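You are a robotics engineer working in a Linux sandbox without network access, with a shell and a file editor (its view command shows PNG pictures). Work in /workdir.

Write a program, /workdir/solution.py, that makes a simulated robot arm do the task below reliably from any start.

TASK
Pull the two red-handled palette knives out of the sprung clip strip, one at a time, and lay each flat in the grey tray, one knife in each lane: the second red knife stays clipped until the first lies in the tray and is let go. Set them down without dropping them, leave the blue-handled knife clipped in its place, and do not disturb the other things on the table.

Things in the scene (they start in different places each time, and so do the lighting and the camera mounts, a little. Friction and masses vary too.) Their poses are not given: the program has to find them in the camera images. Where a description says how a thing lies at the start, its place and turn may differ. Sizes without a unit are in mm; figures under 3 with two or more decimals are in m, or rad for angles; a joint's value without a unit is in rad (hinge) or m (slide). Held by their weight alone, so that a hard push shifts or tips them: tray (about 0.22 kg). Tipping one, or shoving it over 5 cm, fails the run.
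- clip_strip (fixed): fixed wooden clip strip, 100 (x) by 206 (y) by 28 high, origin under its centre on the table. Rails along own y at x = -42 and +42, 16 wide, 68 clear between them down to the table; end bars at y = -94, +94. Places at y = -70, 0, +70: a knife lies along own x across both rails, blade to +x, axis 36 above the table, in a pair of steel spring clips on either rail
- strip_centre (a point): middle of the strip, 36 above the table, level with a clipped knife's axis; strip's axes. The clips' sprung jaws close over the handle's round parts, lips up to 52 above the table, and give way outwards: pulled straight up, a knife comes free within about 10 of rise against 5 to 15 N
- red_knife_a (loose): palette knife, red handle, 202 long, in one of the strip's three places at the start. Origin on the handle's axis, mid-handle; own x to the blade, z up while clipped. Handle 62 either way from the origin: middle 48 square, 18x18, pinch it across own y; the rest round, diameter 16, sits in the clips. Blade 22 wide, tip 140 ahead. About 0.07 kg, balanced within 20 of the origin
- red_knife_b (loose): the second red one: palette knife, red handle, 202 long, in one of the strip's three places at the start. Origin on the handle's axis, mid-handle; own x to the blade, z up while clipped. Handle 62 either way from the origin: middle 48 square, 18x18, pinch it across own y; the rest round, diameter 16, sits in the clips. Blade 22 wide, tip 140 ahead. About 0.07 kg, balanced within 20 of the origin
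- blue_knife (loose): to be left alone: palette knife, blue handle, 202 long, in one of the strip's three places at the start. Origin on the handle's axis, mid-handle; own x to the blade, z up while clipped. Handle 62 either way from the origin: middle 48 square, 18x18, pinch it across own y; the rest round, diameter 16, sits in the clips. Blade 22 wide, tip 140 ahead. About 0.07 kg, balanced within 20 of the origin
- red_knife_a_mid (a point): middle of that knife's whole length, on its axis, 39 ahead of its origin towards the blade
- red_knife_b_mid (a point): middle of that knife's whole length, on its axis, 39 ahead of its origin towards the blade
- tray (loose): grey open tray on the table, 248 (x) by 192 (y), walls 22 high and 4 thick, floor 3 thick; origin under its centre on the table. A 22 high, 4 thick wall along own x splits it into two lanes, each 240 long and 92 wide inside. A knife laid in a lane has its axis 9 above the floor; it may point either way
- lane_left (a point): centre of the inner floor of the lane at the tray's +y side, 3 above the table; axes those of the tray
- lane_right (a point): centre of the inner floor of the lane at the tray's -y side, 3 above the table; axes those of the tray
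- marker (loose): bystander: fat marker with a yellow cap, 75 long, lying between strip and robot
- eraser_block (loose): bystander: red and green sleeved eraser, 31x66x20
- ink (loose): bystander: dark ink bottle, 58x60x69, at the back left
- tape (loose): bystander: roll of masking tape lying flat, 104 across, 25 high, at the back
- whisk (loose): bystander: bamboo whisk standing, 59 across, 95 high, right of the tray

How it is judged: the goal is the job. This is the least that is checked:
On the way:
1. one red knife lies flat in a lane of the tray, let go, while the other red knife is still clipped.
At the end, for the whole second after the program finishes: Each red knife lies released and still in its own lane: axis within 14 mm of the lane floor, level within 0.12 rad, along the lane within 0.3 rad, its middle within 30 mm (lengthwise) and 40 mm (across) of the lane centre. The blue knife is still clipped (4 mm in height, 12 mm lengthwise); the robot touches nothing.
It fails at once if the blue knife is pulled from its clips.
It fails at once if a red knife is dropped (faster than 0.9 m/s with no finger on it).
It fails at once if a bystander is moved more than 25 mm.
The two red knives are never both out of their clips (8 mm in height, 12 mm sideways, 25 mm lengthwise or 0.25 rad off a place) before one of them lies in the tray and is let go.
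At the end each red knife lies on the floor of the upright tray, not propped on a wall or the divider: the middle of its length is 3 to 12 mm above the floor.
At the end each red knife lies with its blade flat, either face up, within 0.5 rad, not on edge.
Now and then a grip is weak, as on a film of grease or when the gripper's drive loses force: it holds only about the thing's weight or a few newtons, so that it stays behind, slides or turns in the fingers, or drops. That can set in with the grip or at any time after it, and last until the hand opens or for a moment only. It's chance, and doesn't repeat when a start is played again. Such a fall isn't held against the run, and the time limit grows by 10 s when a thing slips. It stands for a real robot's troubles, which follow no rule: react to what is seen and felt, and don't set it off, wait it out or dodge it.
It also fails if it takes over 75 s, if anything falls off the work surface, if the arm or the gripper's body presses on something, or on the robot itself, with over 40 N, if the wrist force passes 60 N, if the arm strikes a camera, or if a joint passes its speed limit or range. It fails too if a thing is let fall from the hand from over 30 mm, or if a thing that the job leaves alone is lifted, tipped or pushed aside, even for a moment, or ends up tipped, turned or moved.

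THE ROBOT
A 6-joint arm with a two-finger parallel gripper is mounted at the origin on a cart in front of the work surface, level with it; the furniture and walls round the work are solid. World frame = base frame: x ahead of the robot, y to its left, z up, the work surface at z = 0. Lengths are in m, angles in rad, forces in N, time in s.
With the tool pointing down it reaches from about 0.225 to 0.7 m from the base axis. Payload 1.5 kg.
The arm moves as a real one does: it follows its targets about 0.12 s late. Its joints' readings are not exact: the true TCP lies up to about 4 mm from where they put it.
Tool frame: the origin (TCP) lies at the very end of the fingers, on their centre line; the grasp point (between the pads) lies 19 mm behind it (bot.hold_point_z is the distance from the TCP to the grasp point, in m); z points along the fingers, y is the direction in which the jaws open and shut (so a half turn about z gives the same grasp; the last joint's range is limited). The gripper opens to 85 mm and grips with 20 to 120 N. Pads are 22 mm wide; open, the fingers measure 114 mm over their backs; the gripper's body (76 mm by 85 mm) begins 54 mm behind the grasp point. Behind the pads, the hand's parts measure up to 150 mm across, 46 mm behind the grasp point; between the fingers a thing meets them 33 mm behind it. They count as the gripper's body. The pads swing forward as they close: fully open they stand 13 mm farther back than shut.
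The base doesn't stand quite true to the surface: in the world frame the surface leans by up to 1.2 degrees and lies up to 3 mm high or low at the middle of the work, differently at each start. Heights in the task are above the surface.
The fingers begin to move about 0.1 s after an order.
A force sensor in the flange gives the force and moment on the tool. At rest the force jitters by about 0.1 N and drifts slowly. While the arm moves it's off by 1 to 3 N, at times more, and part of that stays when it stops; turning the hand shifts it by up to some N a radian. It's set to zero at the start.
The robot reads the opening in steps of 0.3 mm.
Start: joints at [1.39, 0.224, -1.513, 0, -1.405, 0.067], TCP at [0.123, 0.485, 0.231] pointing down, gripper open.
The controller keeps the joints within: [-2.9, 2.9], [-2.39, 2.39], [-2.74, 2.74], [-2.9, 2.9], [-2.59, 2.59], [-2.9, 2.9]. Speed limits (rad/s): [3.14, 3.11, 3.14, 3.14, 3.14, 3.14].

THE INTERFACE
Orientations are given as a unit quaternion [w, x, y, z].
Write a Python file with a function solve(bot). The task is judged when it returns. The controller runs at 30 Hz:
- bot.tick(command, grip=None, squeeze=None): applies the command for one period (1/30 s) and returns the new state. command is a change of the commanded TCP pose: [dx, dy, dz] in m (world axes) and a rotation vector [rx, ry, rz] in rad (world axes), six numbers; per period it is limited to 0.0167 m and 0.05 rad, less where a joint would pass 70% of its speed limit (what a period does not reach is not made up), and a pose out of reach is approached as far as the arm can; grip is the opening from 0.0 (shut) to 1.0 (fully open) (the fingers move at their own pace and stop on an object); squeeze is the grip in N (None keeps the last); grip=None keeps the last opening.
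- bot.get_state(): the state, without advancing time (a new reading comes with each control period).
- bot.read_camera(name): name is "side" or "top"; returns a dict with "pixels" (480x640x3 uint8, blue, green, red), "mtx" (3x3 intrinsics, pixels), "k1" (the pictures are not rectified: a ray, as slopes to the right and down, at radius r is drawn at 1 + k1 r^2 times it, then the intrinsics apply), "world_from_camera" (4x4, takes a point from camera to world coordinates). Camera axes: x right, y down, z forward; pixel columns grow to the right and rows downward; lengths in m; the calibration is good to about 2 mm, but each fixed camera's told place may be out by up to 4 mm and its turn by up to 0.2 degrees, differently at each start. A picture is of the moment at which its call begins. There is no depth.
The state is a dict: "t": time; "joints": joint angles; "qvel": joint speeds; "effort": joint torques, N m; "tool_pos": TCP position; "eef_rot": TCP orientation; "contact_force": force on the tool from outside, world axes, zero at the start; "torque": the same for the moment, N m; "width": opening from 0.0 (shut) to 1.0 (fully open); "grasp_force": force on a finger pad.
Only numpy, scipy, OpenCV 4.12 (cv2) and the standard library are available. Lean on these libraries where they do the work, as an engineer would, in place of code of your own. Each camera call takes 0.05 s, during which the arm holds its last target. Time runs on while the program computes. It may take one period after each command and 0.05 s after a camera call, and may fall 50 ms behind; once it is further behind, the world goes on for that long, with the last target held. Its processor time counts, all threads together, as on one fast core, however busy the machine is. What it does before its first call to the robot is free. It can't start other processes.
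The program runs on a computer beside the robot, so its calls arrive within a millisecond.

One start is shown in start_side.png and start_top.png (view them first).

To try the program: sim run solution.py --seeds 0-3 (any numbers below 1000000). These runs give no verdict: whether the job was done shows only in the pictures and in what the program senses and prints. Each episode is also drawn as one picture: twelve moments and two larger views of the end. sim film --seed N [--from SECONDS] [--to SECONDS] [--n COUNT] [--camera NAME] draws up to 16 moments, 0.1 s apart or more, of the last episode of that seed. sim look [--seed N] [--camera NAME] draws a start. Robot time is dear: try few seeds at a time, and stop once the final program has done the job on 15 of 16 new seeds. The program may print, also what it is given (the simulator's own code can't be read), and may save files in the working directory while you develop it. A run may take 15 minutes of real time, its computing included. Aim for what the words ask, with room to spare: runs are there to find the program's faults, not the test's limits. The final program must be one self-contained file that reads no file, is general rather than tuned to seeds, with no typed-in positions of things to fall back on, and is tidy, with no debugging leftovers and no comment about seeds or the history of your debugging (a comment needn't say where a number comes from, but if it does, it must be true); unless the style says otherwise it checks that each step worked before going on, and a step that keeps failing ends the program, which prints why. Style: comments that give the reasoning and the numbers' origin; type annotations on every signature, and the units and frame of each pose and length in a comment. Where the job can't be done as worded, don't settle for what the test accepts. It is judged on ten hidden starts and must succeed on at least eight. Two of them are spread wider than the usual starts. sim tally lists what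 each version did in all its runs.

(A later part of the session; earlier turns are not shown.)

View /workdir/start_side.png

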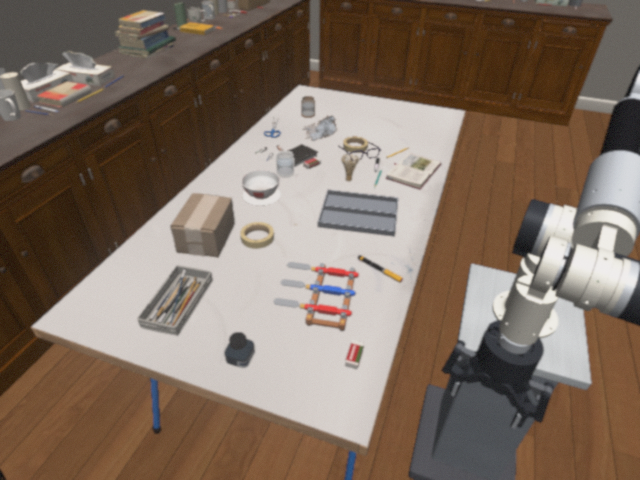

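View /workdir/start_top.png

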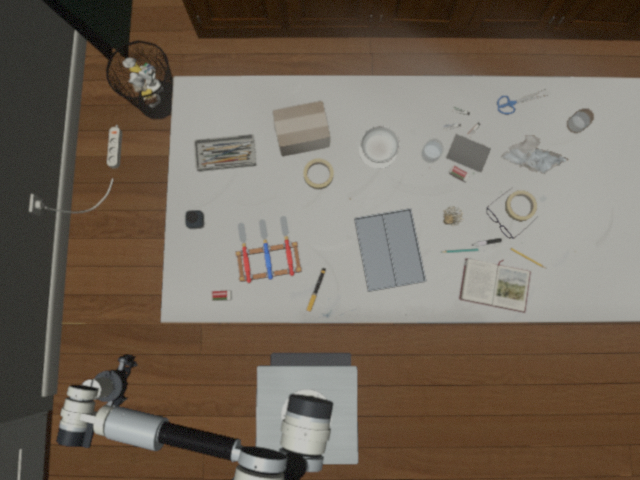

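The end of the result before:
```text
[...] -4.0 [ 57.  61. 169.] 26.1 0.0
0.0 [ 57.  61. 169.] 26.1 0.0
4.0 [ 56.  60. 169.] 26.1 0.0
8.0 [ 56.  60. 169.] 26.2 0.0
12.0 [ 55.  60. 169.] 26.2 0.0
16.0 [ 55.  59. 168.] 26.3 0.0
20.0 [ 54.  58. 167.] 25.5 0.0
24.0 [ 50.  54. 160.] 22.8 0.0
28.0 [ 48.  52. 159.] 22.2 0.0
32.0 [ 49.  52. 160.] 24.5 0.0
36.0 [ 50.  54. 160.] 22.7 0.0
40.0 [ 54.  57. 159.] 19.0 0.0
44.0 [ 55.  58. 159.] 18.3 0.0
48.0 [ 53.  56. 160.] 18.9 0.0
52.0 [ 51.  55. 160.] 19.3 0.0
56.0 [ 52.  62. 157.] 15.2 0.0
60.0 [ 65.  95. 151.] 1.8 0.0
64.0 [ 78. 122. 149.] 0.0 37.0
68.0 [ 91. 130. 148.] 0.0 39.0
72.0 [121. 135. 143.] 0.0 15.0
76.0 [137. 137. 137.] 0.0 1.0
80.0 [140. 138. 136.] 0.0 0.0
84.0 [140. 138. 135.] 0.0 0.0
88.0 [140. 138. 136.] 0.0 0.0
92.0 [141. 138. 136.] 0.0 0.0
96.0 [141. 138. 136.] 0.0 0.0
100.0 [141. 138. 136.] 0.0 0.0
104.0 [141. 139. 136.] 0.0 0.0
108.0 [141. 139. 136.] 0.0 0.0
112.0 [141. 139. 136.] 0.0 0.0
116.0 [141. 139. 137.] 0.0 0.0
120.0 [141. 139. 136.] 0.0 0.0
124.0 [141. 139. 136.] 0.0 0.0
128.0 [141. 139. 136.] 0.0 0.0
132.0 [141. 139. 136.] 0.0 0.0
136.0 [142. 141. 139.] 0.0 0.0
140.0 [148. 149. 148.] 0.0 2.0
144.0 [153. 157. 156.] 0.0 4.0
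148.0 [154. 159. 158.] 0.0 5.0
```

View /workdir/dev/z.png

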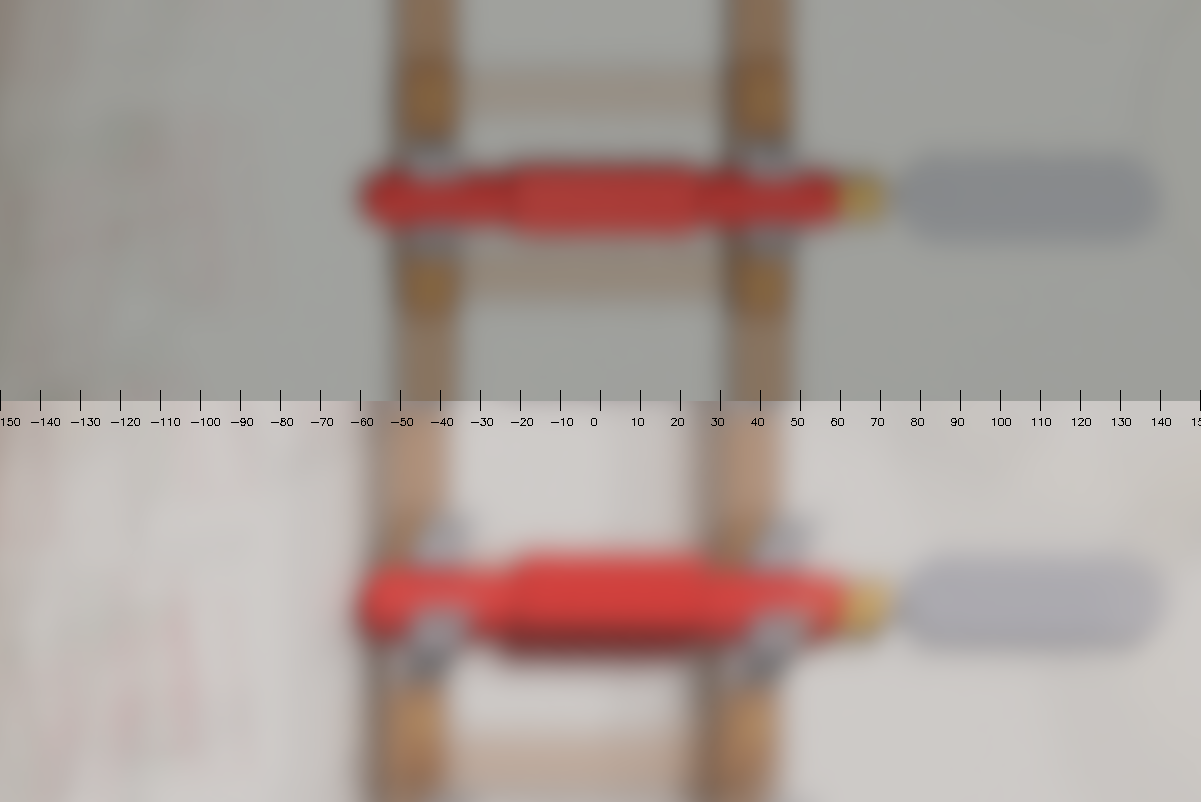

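```bash
cd /workdir; cp dev/p1.py dev/e1.py; cat >> dev/e1.py <<'E'

import pickle,os
def solve(bot):
    np.set_printoptions(precision=4,suppress=True,linewidth=200)
    log=[];pics={}
    def look(n=2): return [make_view([bot.read_camera(c) for _ in range(n)]) for c in('top','side')]
    top,side=look()
    g=find_tray([top,side]);g=np.array([g[0],g[1],0,g[2]]);tray=fit_tray(top,g)[0]
    bars=[blade_last(top,b) for b in find_bars(top,redness,SEARCH_CENTRE+UP*CLIP_AXIS,heading(0),across(0),SEARCH_HALF,2)]
    S={'s':bot.get_state()};S['p']=np.array(S['s']['tool_pos']);S['R']=Rotation.from_quat(S['s']['eef_rot'],scalar_first=True)
    def step(p,R,tag,**k):
        S['s']=bot.tick(np.r_[p-S['p'],(R*S['R'].inv()).as_rotvec()],**k);S['p']=p;S['R']=R
        log.append((tag,p,R.as_quat(scalar_first=True),S['s']))
    def move(p,R,T,tag,**k):
        p0,R0=S['p'],S['R'];rv=(R*R0.inv()).as_rotvec();n=int(T*30)
        for i in range(1,n+1):
            s=i/n;s=s*s*(3-2*s);step(p0+s*(p-p0),Rotation.from_rotvec(rv*s)*R0,tag,**k)
    def wait(n,tag,**k):
        for i in range(n): step(S['p'],S['R'],tag,**k)
    def touch(tag,v,th):
        wait(8,'pre');f0=np.array(S['s']['contact_force'])
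        for i in range(150):
            step(S['p']-UP*v/30,S['R'],tag)
            if S['s']['contact_force'][2]-f0[2]>th: break
        z=S['s']['tool_pos'][2];wait(8,'post');return z
    down=lambda y:Rotation.from_euler('xz',[np.pi,y])
    def snap(n): pics[n]=(S['s'],{c:bot.read_camera(c) for c in('top','side')})
    for b,lane in zip(bars,(-1,1)):
        a=b[1]-b[0];yaw=np.arctan2(a[1],a[0]);c=b.mean(0)+heading(yaw)*0.005;R=down(yaw)
        move(c+UP*0.07,R,2,'go',grip=0,squeeze=20);move(c+UP*0.025,R,.6,'dn')
        z=touch('touch',0.012,3);print('top of handle',z)
        c[2]=z-0.009
        move(c+UP*.02,R,.4,'up');wait(15,'open',grip=0.58);move(c-UP*0.005,R,.7,'dn');wait(6,'w')
        wait(25,'close',grip=0,squeeze=20);wait(15,'sq',squeeze=70)
        move(c+UP*0.015,R,1,'pull');move(c+UP*0.06,R,.6,'lift');wait(15,'held');snap(f'held{lane}')
        t=tray[:3]+lane*LANE_Y*across(tray[3])+heading(tray[3])*(0.005-KNIFE_MID);R=down(tray[3])
        move(t+UP*0.09,R,2,'carry');wait(8,'w');snap(f'over{lane}');move(t+UP*0.024,R,.8,'dn')
        print('floor',touch('set',0.012,3));wait(15,'open',grip=0.4);move(t+UP*0.1,R,.8,'up')
        move(np.array([.22,-.15,.18]),R,1.5,'park');wait(6,'w');snap(f'park{lane}')
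    pickle.dump((log,pics),open('/workdir/dev/log.pkl','wb'))
E
sim run dev/e1.py --seeds 1; cat > dev/l.py <<'E'
import pickle,numpy as np,cv2
np.set_printoptions(precision=2,suppress=True,linewidth=200)
log,pics=pickle.load(open('dev/log.pkl','rb'))
for i,(tag,p,q,s) in enumerate(log[:len(log)//2+30]):
    if (tag in('post','close','pull') and i%2==0) or i%6==0 or (tag in('touch','set') and log[i+5][0]!=tag): print('%.2f'%s['t'],tag,p*1e3,(s['tool_pos']-p)*1e3,s['contact_force'],s['torque']*100,'%.1f %.1f'%(s['width']*85,s['grasp_force']))
cv2.imwrite('dev/z.png',np.vstack([np.hstack([pics[k][1][c]['pixels'] for k in list(pics)[j:j+3]]) for j in(0,3) for c in('top','side')]))
E
python3 dev/l.py
```

View /workdir/dev/z.png

```text
seed 1: ran (37.27 s, 0.4 s of it while the program computed)
  peaks (forces smoothed over 0.04 s; joint_speed as a share of its limit): {'wrist_N': 26.66, 'joint_speed': 0.42}
  printed:
    1.6047395 1.0197362
    top of handle 0.04823503882076364
    floor 0.01172863626432153
    top of handle 0.049014679388911214
    floor 0.011230817447126867
seed 1 drawn, picture: /workdir/pics/film_13_1.png
1 run
0.63 go [122.85 484.26 230.61] [-0.29  0.2   0.1 ] [-0.11  0.23 -0.11] [ 0.5   0.52 -0.24] 85.1 0.0
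0.83 go [135.55 475.32 226.01] [-10.     8.18   4.59] [-1.02  0.75  0.63] [ 4.23  3.09 -0.23] 68.4 0.0
1.03 go [164.11 455.22 215.68] [-18.07  13.52   7.1 ] [-1.25 -0.36  1.07] [ 0.44 -0.38 -0.34] 38.5 0.0
1.23 go [204.38 426.86 201.11] [-24.24  17.93   9.75] [-1.6   0.37 -0.02] [3.   3.24 1.09] 7.1 0.0
1.43 go [252.25 393.16 183.8 ] [-28.36  20.92  11.41] [ 0.46  0.91 -1.22] [0.77 1.29 0.02] 0.0 0.0
1.63 go [303.56 357.04 165.24] [-29.84  22.5   14.67] [-3.03  0.51 -0.55] [1.39 1.49 1.52] 0.0 0.0
1.83 go [354.18 321.4  146.93] [-28.81  22.26  15.85] [-2.69 -0.14  1.88] [-0.56 -0.58  0.41] 0.0 0.0
2.03 go [399.97 289.16 130.36] [-28.63  16.88  11.02] [-3.66 -0.26 -0.18] [-1.46  1.42  0.14] 0.0 0.0
2.23 go [436.8  263.23 117.04] [-22.93  13.18   9.28] [-2.45 -0.39 -0.51] [-1.62 -1.03 -0.52] 0.0 0.0
2.43 go [460.53 246.52 108.45] [-14.95   7.4    6.22] [-5.17 -1.46 -0.11] [-3.5  -0.4  -0.22] 0.0 0.0
2.63 dn [467.31 241.74 105.6 ] [-3.4   1.29  2.28] [-4.53 -0.56  0.24] [-2.38 -1.18  0.05] 0.0 0.0
2.83 dn [467.31 241.74  90.88] [ 1.12  1.32 12.28] [-4.97 -0.31  0.56] [ 1.    2.72 -0.7 ] 0.0 0.0
3.03 dn [467.31 241.74  69.49] [ 1.77  1.71 14.39] [-4.15 -0.29  0.21] [-0.1   3.09 -0.09] 0.0 0.0
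3.23 pre [467.31 241.74  61.  ] [-0.05  0.61  3.37] [-4.29 -0.26 -0.74] [-0.72  1.16 -0.1 ] 0.0 0.0
3.43 pre [467.31 241.74  61.  ] [0.11 0.71 0.61] [-5.13 -0.36  0.45] [-3.22  1.08 -0.98] 0.0 0.0
3.63 touch [467.31 241.74  59.  ] [0.33 0.84 2.38] [-4.58 -0.31  0.23] [0.06 4.51 0.37] 0.0 0.0
3.83 touch [467.31 241.74  56.6 ] [0.13 0.23 2.1 ] [-4.9  -0.19 -0.1 ] [-0.57  3.28  0.01] 0.0 0.0
4.03 touch [467.31 241.74  54.2 ] [0.11 0.2  1.95] [-4.92 -0.54  0.23] [-1.21  2.3  -1.38] 0.0 0.0
4.23 touch [467.31 241.74  51.8 ] [0.25 0.01 1.97] [-4.68 -0.91  0.33] [-0.75  3.36 -0.98] 0.0 0.0
4.43 touch [467.31 241.74  49.4 ] [0.24 0.   1.96] [-4.88 -0.5   0.37] [-1.41  3.19 -2.23] 0.0 0.0
4.57 touch [467.31 241.74  47.8 ] [0.24 0.01 1.96] [-4.69 -0.28  0.19] [-0.07  2.12 -0.76] 0.0 0.0
4.60 touch [467.31 241.74  47.4 ] [0.24 0.   1.96] [-4.45 -0.54  0.24] [-0.56  2.77 -1.52] 0.0 0.0
4.63 touch [467.31 241.74  47.  ] [0.24 0.01 1.96] [-4.38 -0.23  0.23] [-0.06  1.8   0.06] 0.0 0.0
4.67 touch [467.31 241.74  46.6 ] [0.24 0.01 1.96] [-4.87 -0.73  0.28] [-1.84  0.73 -0.88] 0.0 0.0
4.70 touch [467.31 241.74  46.2 ] [0.26 0.05 2.04] [-6.49  0.23  5.33] [15.82 30.03 -0.68] -0.0 2.7
4.77 post [467.31 241.74  46.2 ] [0.34 0.12 1.89] [-7.59  1.49 11.64] [19.56 57.86 -3.3 ] -0.0 5.8
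4.83 post [467.31 241.74  46.2 ] [0.45 0.17 1.87] [-7.5   0.24 11.1 ] [ 6.77 54.99 -3.15] -0.0 5.3
4.90 post [467.31 241.74  46.2 ] [0.51 0.2  1.86] [-7.59 -0.07 10.83] [ 1.23 53.85 -1.23] -0.0 5.1
4.97 post [467.31 241.74  46.2 ] [0.52 0.2  1.87] [-7.72 -0.08 10.31] [ 2.13 55.99 -3.07] -0.0 5.1
5.03 up [467.31 241.74  47.17] [0.52 0.2  0.9 ] [-7.51 -0.02 10.5 ] [ 1.56 58.   -1.34] -0.0 5.1
5.23 up [467.31 241.74  55.86] [ 0.46  0.14 -7.74] [-4.3   1.11  7.81] [16.98 -8.9  -2.32] -0.0 3.8
5.43 open [467.31 241.74  59.24] [-2.58 -1.69 -5.97] [-4.68 -0.86 -0.48] [ 0.88  3.77 -3.15] 0.0 0.0
5.63 open [467.31 241.74  59.24] [-0.56 -0.48 -1.12] [-4.63 -0.2  -0.09] [ 0.29  0.07 -1.1 ] 23.1 0.0
5.83 open [467.31 241.74  59.24] [-0.09 -0.2  -0.09] [-5.03 -0.69 -0.14] [-1.18  3.17 -2.49] 49.0 0.0
6.03 dn [467.31 241.74  55.66] [ 0.08 -0.09  3.78] [-5.31 -0.74 -0.09] [-1.18  3.24 -2.3 ] 49.4 0.0
6.23 dn [467.31 241.74  45.84] [ 2.4  1.3 11.6] [-5.01  0.04  0.15] [ 1.59  3.62 -0.28] 49.4 0.0
6.43 dn [467.31 241.74  36.61] [1.71 0.89 7.79] [-4.17  0.39  0.43] [-0.27  3.47  1.78] 49.4 0.0
6.63 w [467.31 241.74  34.24] [0.45 0.14 1.66] [-4.48 -0.31  0.15] [-0.77  3.39 -2.12] 49.4 0.0
6.83 close [467.31 241.74  34.24] [0.45 0.14 0.87] [-4.71 -0.45  0.33] [ 0.31  2.37 -1.45] 49.4 0.0
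6.90 close [467.31 241.74  34.24] [0.41 0.12 0.81] [-4.78 -0.31  0.24] [-0.7   2.23 -1.8 ] 45.6 0.0
6.97 close [467.31 241.74  34.24] [0.37 0.09 0.77] [-4.46 -0.37  0.69] [-1.88  2.37  0.91] 36.1 0.0
7.03 close [467.31 241.74  34.24] [ 0.42 -0.19  0.76] [-3.26 -7.54  4.14] [-136.66  -21.43    1.27] 26.2 3.6
7.10 close [467.31 241.74  34.24] [ 0.99 -0.78  1.05] [-6.93 -6.76 10.47] [-130.7    51.23    8.52] 17.4 21.5
7.17 close [467.31 241.74  34.24] [ 1.02 -0.74  1.03] [-3.86 -6.51 12.8 ] [-108.56  -13.77    3.09] 17.4 22.0
7.23 close [467.31 241.74  34.24] [ 1.01 -0.74  1.03] [-3.68 -6.74 12.78] [-116.66  -18.66    4.08] 17.4 21.9
7.30 close [467.31 241.74  34.24] [ 1.02 -0.74  1.03] [-3.85 -6.68 12.43] [-118.12  -17.9     3.07] 17.4 21.9
7.37 close [467.31 241.74  34.24] [ 1.01 -0.74  1.03] [-3.88 -6.62 12.88] [-119.17  -19.4     1.91] 17.4 21.9
7.43 close [467.31 241.74  34.24] [ 1.01 -0.74  1.03] [-3.39 -6.48 13.06] [-115.88  -18.04    3.96] 17.4 21.9
7.50 close [467.31 241.74  34.24] [ 1.01 -0.74  1.03] [-3.77 -6.43 12.94] [-118.53  -18.21    3.55] 17.4 21.9
7.57 close [467.31 241.74  34.24] [ 1.01 -0.74  1.03] [-4.03 -6.57 12.7 ] [-118.39  -17.8     2.76] 17.4 21.9
7.63 sq [467.31 241.74  34.24] [ 1.17 -0.68  1.19] [-3.38 -6.14 23.73] [-112.75  -18.12   -0.01] 16.0 73.8
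7.83 sq [467.31 241.74  34.24] [ 1.18 -0.68  1.19] [-2.12 -6.53 21.19] [-113.5   -47.08    0.24] 16.0 73.4
8.03 sq [467.31 241.74  34.24] [ 1.19 -0.67  1.2 ] [-2.02 -6.65 21.34] [-113.6   -45.33   -2.33] 16.0 73.4
8.17 pull [467.31 241.74  34.49] [ 1.19 -0.67  0.94] [-2.15 -6.29 21.29] [-113.53  -45.54   -1.7 ] 16.0 73.4
8.23 pull [467.31 241.74  35.21] [ 1.18 -0.67  0.22] [-1.93 -6.22 21.1 ] [-113.07  -45.48   -1.92] 16.0 73.4
8.30 pull [467.31 241.74  36.32] [ 1.18 -0.67 -0.89] [-2.08 -6.5  21.43] [-112.86  -45.83   -1.47] 16.0 73.4
8.37 pull [467.31 241.74  37.74] [ 1.18 -0.68 -2.31] [-2.37 -6.45 21.59] [-111.52  -45.37   -2.96] 16.0 73.4
8.43 pull [467.31 241.74  39.42] [ 1.18 -0.68 -3.98] [-1.36 -5.9  18.06] [-109.57  -56.     -1.36] 16.0 73.1
8.50 pull [467.31 241.74  41.28] [ 1.15 -0.69 -5.73] [ 0.9  -6.    2.85] [-107.44  -94.31    2.39] 16.0 71.1
8.57 pull [467.31 241.74  43.24] [ 0.18 -1.24 -7.57] [-2.19 -6.88 -6.83] [-120.89  -53.77    1.5 ] 16.0 69.9
8.63 pull [467.31 241.74  45.23] [-1.   -1.95 -9.02] [-2.46 -6.92 -8.01] [-128.27  -48.56    1.57] 16.0 69.7
8.70 pull [467.31 241.74  47.2 ] [-1.65 -2.37 -9.77] [-2.29 -7.72 -7.7 ] [-141.28  -49.12    1.33] 16.0 69.8
8.77 pull [467.31 241.74  49.05] [ -2.21  -2.71 -10.03] [-1.75 -8.31 -5.81] [-147.54  -45.72    1.57] 16.0 69.9
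8.83 pull [467.31 241.74  50.73] [ -2.67  -3.   -10.01] [-2.34 -8.32 -3.92] [-149.93  -43.31    2.06] 16.0 70.1
8.90 pull [467.31 241.74  52.16] [-3.07 -3.24 -9.84] [-2.43 -8.09 -2.58] [-145.    -41.11    1.51] 16.0 70.3
8.97 pull [467.31 241.74  53.26] [-3.42 -3.45 -9.53] [-2.41 -7.9  -1.66] [-141.65  -40.02   -0.76] 16.0 70.4
9.03 pull [467.31 241.74  53.98] [-3.45 -3.46 -8.82] [-2.62 -8.06 -1.09] [-137.62  -30.51   -1.57] 16.0 70.5
9.10 pull [467.31 241.74  54.24] [-3.2 -3.3 -7.8] [-3.26 -7.5   0.24] [-133.79  -27.26   -0.89] 16.0 70.7
9.23 lift [467.31 241.74  59.91] [ -2.92  -3.12 -11.7 ] [-2.7  -6.4   1.41] [-117.32  -33.25   -1.23] 16.0 70.8
9.43 lift [467.31 241.74  80.47] [ -2.53  -2.27 -18.21] [-4.85 -0.22 -1.12] [ 1.87  5.22 -0.62] 16.0 70.6
9.63 lift [467.31 241.74  97.69] [ 0.15 -0.27 -9.36] [-4.97 -0.48 -0.69] [-0.32  0.96 -0.57] 16.0 70.7
9.83 held [467.31 241.74  99.24] [0.49 0.13 0.18] [-4.8  -0.51 -0.63] [-1.77  3.1  -2.3 ] 16.0 70.7
10.03 held [467.31 241.74  99.24] [-0.03 -0.1   0.25] [-4.93 -0.46 -1.03] [ 0.74  4.05 -1.53] 16.0 70.7
10.33 carry [467.4  241.23  99.23] [0.17 0.62 0.6 ] [-4.78 -0.46 -1.06] [ 0.26  3.18 -1.27] 16.0 70.7
10.53 carry [471.18 218.42  98.89] [-1.4  19.68  2.92] [-4.67  0.77 -1.07] [ 9.42  1.65 -0.34] 16.0 70.7
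10.73 carry [479.68 167.11  98.12] [-5.43 33.79  2.65] [-5.51  0.34 -1.03] [ 5.17  1.5  -1.54] 16.0 70.6
10.93 carry [491.67  94.74  97.04] [-6.86 45.62  3.15] [-4.97  0.81  0.47] [ 1.49  3.58 -1.44] 16.0 70.6
11.13 carry [505.92   8.75  95.76] [-8.08 53.06  3.82] [-5.15  0.92 -0.66] [ 0.64 -1.43 -2.12] 16.0 70.7
11.33 carry [521.19 -83.44  94.39] [-8.79 56.24  4.76] [-5.49  2.05 -0.48] [ 1.78  0.79 -2.37] 16.0 70.7
11.53 carry [ 536.26 -174.39   93.03] [-7.98 54.88  5.27] [-5.87 -1.01 -0.63] [-0.03  4.4  -0.43] 16.0 70.7
11.73 carry [ 549.9  -256.67   91.8 ] [-6.93 48.88  5.6 ] [-5.73 -0.54 -0.66] [-3.16  2.94 -1.66] 16.0 70.6
11.93 carry [ 560.86 -322.84   90.82] [-5.31 38.31  5.63] [-5.55 -0.14  0.38] [-3.99  1.97 -2.74] 16.0 70.6
12.13 carry [ 567.92 -365.48   90.18] [-3.09 23.33  5.2 ] [-6.22  0.4  -1.15] [-6.67  1.82 -2.93] 16.0 70.6
12.33 w [ 569.94 -377.66   90.  ] [-0.33  4.59  4.17] [-5.76 -0.53 -0.62] [-5.56  1.84 -2.83] 16.0 70.6
12.53 w [ 569.94 -377.66   90.  ] [0.11 1.04 2.36] [-6.61  0.83 -0.39] [-0.89  2.49 -4.83] 16.0 70.6
12.83 dn [ 569.94 -377.66   82.6 ] [0.12 1.04 7.56] [-6.28  0.7  -0.08] [ 0.83  2.24 -3.18] 16.0 70.6
13.03 dn [ 569.94 -377.66   61.12] [ 1.98 -0.44 16.87] [-6.36  0.75  0.83] [ 0.31  2.51 -4.25] 16.0 70.6
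13.23 dn [ 569.94 -377.66   37.57] [ 0.13  0.16 14.  ] [-5.5   0.71 -0.23] [-1.3   3.13 -2.73] 16.0 70.6
13.43 dn [ 569.94 -377.66   24.33] [-0.18  0.34  6.4 ] [-6.53  0.83 -0.62] [ 0.32  1.69 -3.61] 16.0 70.6
13.63 pre [ 569.94 -377.66   24.  ] [-0.07  0.27  0.53] [-6.44  0.25 -0.59] [-0.45  2.96 -3.51] 16.0 70.6
13.83 set [ 569.94 -377.66   22.8 ] [0.2  0.11 1.73] [-6.06  0.46 -0.54] [ 0.08  3.52 -2.95] 16.0 70.6
14.03 set [ 569.94 -377.66   20.4 ] [0.19 0.12 2.42] [-6.24  0.95 -0.52] [ 0.18  3.63 -1.01] 16.0 70.6
14.23 set [ 569.94 -377.66   18.  ] [0.01 0.22 1.9 ] [-6.16  0.69 -0.05] [-0.27  2.94 -1.73] 16.0 70.6
14.43 set [ 569.94 -377.66   15.6 ] [0.04 0.2  1.94] [-6.45  0.74 -0.71] [-1.24  1.39 -3.3 ] 16.0 70.6
14.63 set [ 569.94 -377.66   13.2 ] [0.04 0.2  1.93] [-6.05  0.37 -0.46] [ 1.93  2.34 -3.7 ] 16.0 70.6
14.80 set [ 569.94 -377.66   11.2 ] [0.04 0.2  1.93] [-6.39  0.79 -0.43] [ 0.78  5.35 -4.85] 16.0 70.6
14.83 set [ 569.94 -377.66   10.8 ] [0.04 0.2  1.93] [-6.25  0.75 -0.21] [-0.39  1.94 -2.67] 16.0 70.6
14.87 set [ 569.94 -377.66   10.4 ] [0.04 0.2  1.93] [-6.6   0.7  -0.38] [ 0.13  2.39 -4.01] 16.0 70.6
14.90 set [ 569.94 -377.66   10.  ] [0.04 0.2  1.93] [-6.39  0.9  -0.39] [-0.82  3.48 -2.61] 16.0 70.6
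14.93 set [ 569.94 -377.66    9.6 ] [0.07 0.18 2.13] [-7.81  1.82  5.55] [11.2  27.8  -4.84] 16.0 71.4
14.97 post [ 569.94 -377.66    9.6 ] [0.06 0.19 2.09] [-7.65  2.15  8.28] [18.07 26.54 -4.96] 16.0 71.8
15.03 post [ 569.94 -377.66    9.6 ] [0.07 0.18 2.1 ] [-7.74  2.17  8.76] [21.63 28.07 -2.99] 16.0 71.8
15.10 post [ 569.94 -377.66    9.6 ] [0.15 0.11 2.09] [-8.66  1.6   8.92] [19.91 45.98 -3.67] 16.0 71.8
15.17 post [ 569.94 -377.66    9.6 ] [0.19 0.08 2.09] [-9.08  2.04  8.96] [18.45 49.84 -6.4 ] 16.0 71.8
15.23 open [ 569.94 -377.66    9.6 ] [0.19 0.08 2.09] [-9.1   2.08  9.3 ] [18.71 50.45 -5.  ] 16.0 71.8
15.43 open [ 569.94 -377.66    9.6 ] [0.16 0.13 0.56] [-6.35  0.45  0.8 ] [-0.16  2.37 -2.7 ] 33.4 0.0
15.63 open [ 569.94 -377.66    9.6 ] [0.01 0.22 0.2 ] [-6.22  0.41  0.1 ] [-1.38  1.51 -5.15] 34.0 0.0
15.83 up [ 569.94 -377.66   16.3 ] [ 0.01  0.22 -6.49] [-6.24  0.56  0.5 ] [-2.36  2.91 -2.63] 34.0 0.0
16.03 up [ 569.94 -377.66   43.6 ] [ -3.62   2.38 -24.55] [-7.45  0.44 -1.46] [ 1.5   7.13 -5.36] 34.0 0.0
16.23 up [ 569.94 -377.66   76.56] [ -0.4    0.47 -19.61] [-6.53  1.19 -0.31] [-1.29  1.64 -4.03] 34.0 0.0
16.43 up [ 569.94 -377.66   98.22] [ 0.3   0.06 -9.94] [-6.29  0.84  0.28] [ 0.06  2.42 -3.81] 34.0 0.0
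16.63 park [ 562.14 -372.59  101.78] [ 8.22 -5.1  -0.35] [-5.43  0.29 -0.13] [-2.61 -1.61 -3.18] 34.0 0.0
16.83 park [ 525.78 -348.93  110.1 ] [ 23.48 -16.2   -4.2 ] [-4.97  0.58 -1.43] [-2.66 -1.15 -3.41] 34.0 0.0
17.03 park [ 468.68 -311.79  123.15] [ 34.18 -24.92  -6.3 ] [-5.06  0.17  0.01] [-2.23  0.72 -2.54] 34.0 0.0
17.23 park [ 400.8  -267.63  138.67] [ 39.91 -28.28  -6.85] [-5.5  -0.23 -0.7 ] [-0.29  0.53 -4.77] 34.0 0.0
17.43 park [ 332.09 -222.92  154.37] [ 39.86 -27.75  -6.22] [-6.71  0.39 -0.4 ] [ 0.63  4.96 -3.26] 34.0 0.0
17.63 park [ 272.51 -184.16  168.  ] [ 35.67 -24.38  -4.35] [-6.86  0.32 -0.1 ] [ 0.7   5.8  -4.75] 34.0 0.0
17.83 park [ 232.   -157.81  177.26] [ 23.8  -16.27  -1.3 ] [-6.64  1.35  0.08] [ 2.82  8.95 -3.01] 34.0 0.0
18.03 w [ 220. -150.  180.] [ 6.75 -4.94  3.  ] [-6.72  1.3   0.14] [ 5.04 10.71 -5.3 ] 34.0 0.0
18.33 go [ 220.17 -149.57  179.94] [ 0.79 -0.96  1.81] [-5.85  0.18 -0.05] [-0.74  2.15 -2.95] 34.0 0.0
18.53 go [ 227.92 -130.12  177.21] [ -5.27 -13.4    2.19] [-6.94 -0.35  0.99] [-4.14  4.55 -3.45] 15.7 0.0
18.73 go [245.36 -86.4  171.08] [-12.49 -26.63   4.02] [-6.79 -1.35  0.56] [-3.69  3.59 -4.8 ] 0.0 0.0
18.93 go [269.94 -24.73 162.44] [-16.08 -37.4    7.33] [-5.88 -0.89  1.17] [-2.9   0.8  -5.13] 0.0 0.0
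19.13 go [299.16  48.55 152.16] [-22.2  -44.87   5.35] [-6.51 -1.61 -0.52] [-5.09  3.63 -2.36] 0.0 0.0
```

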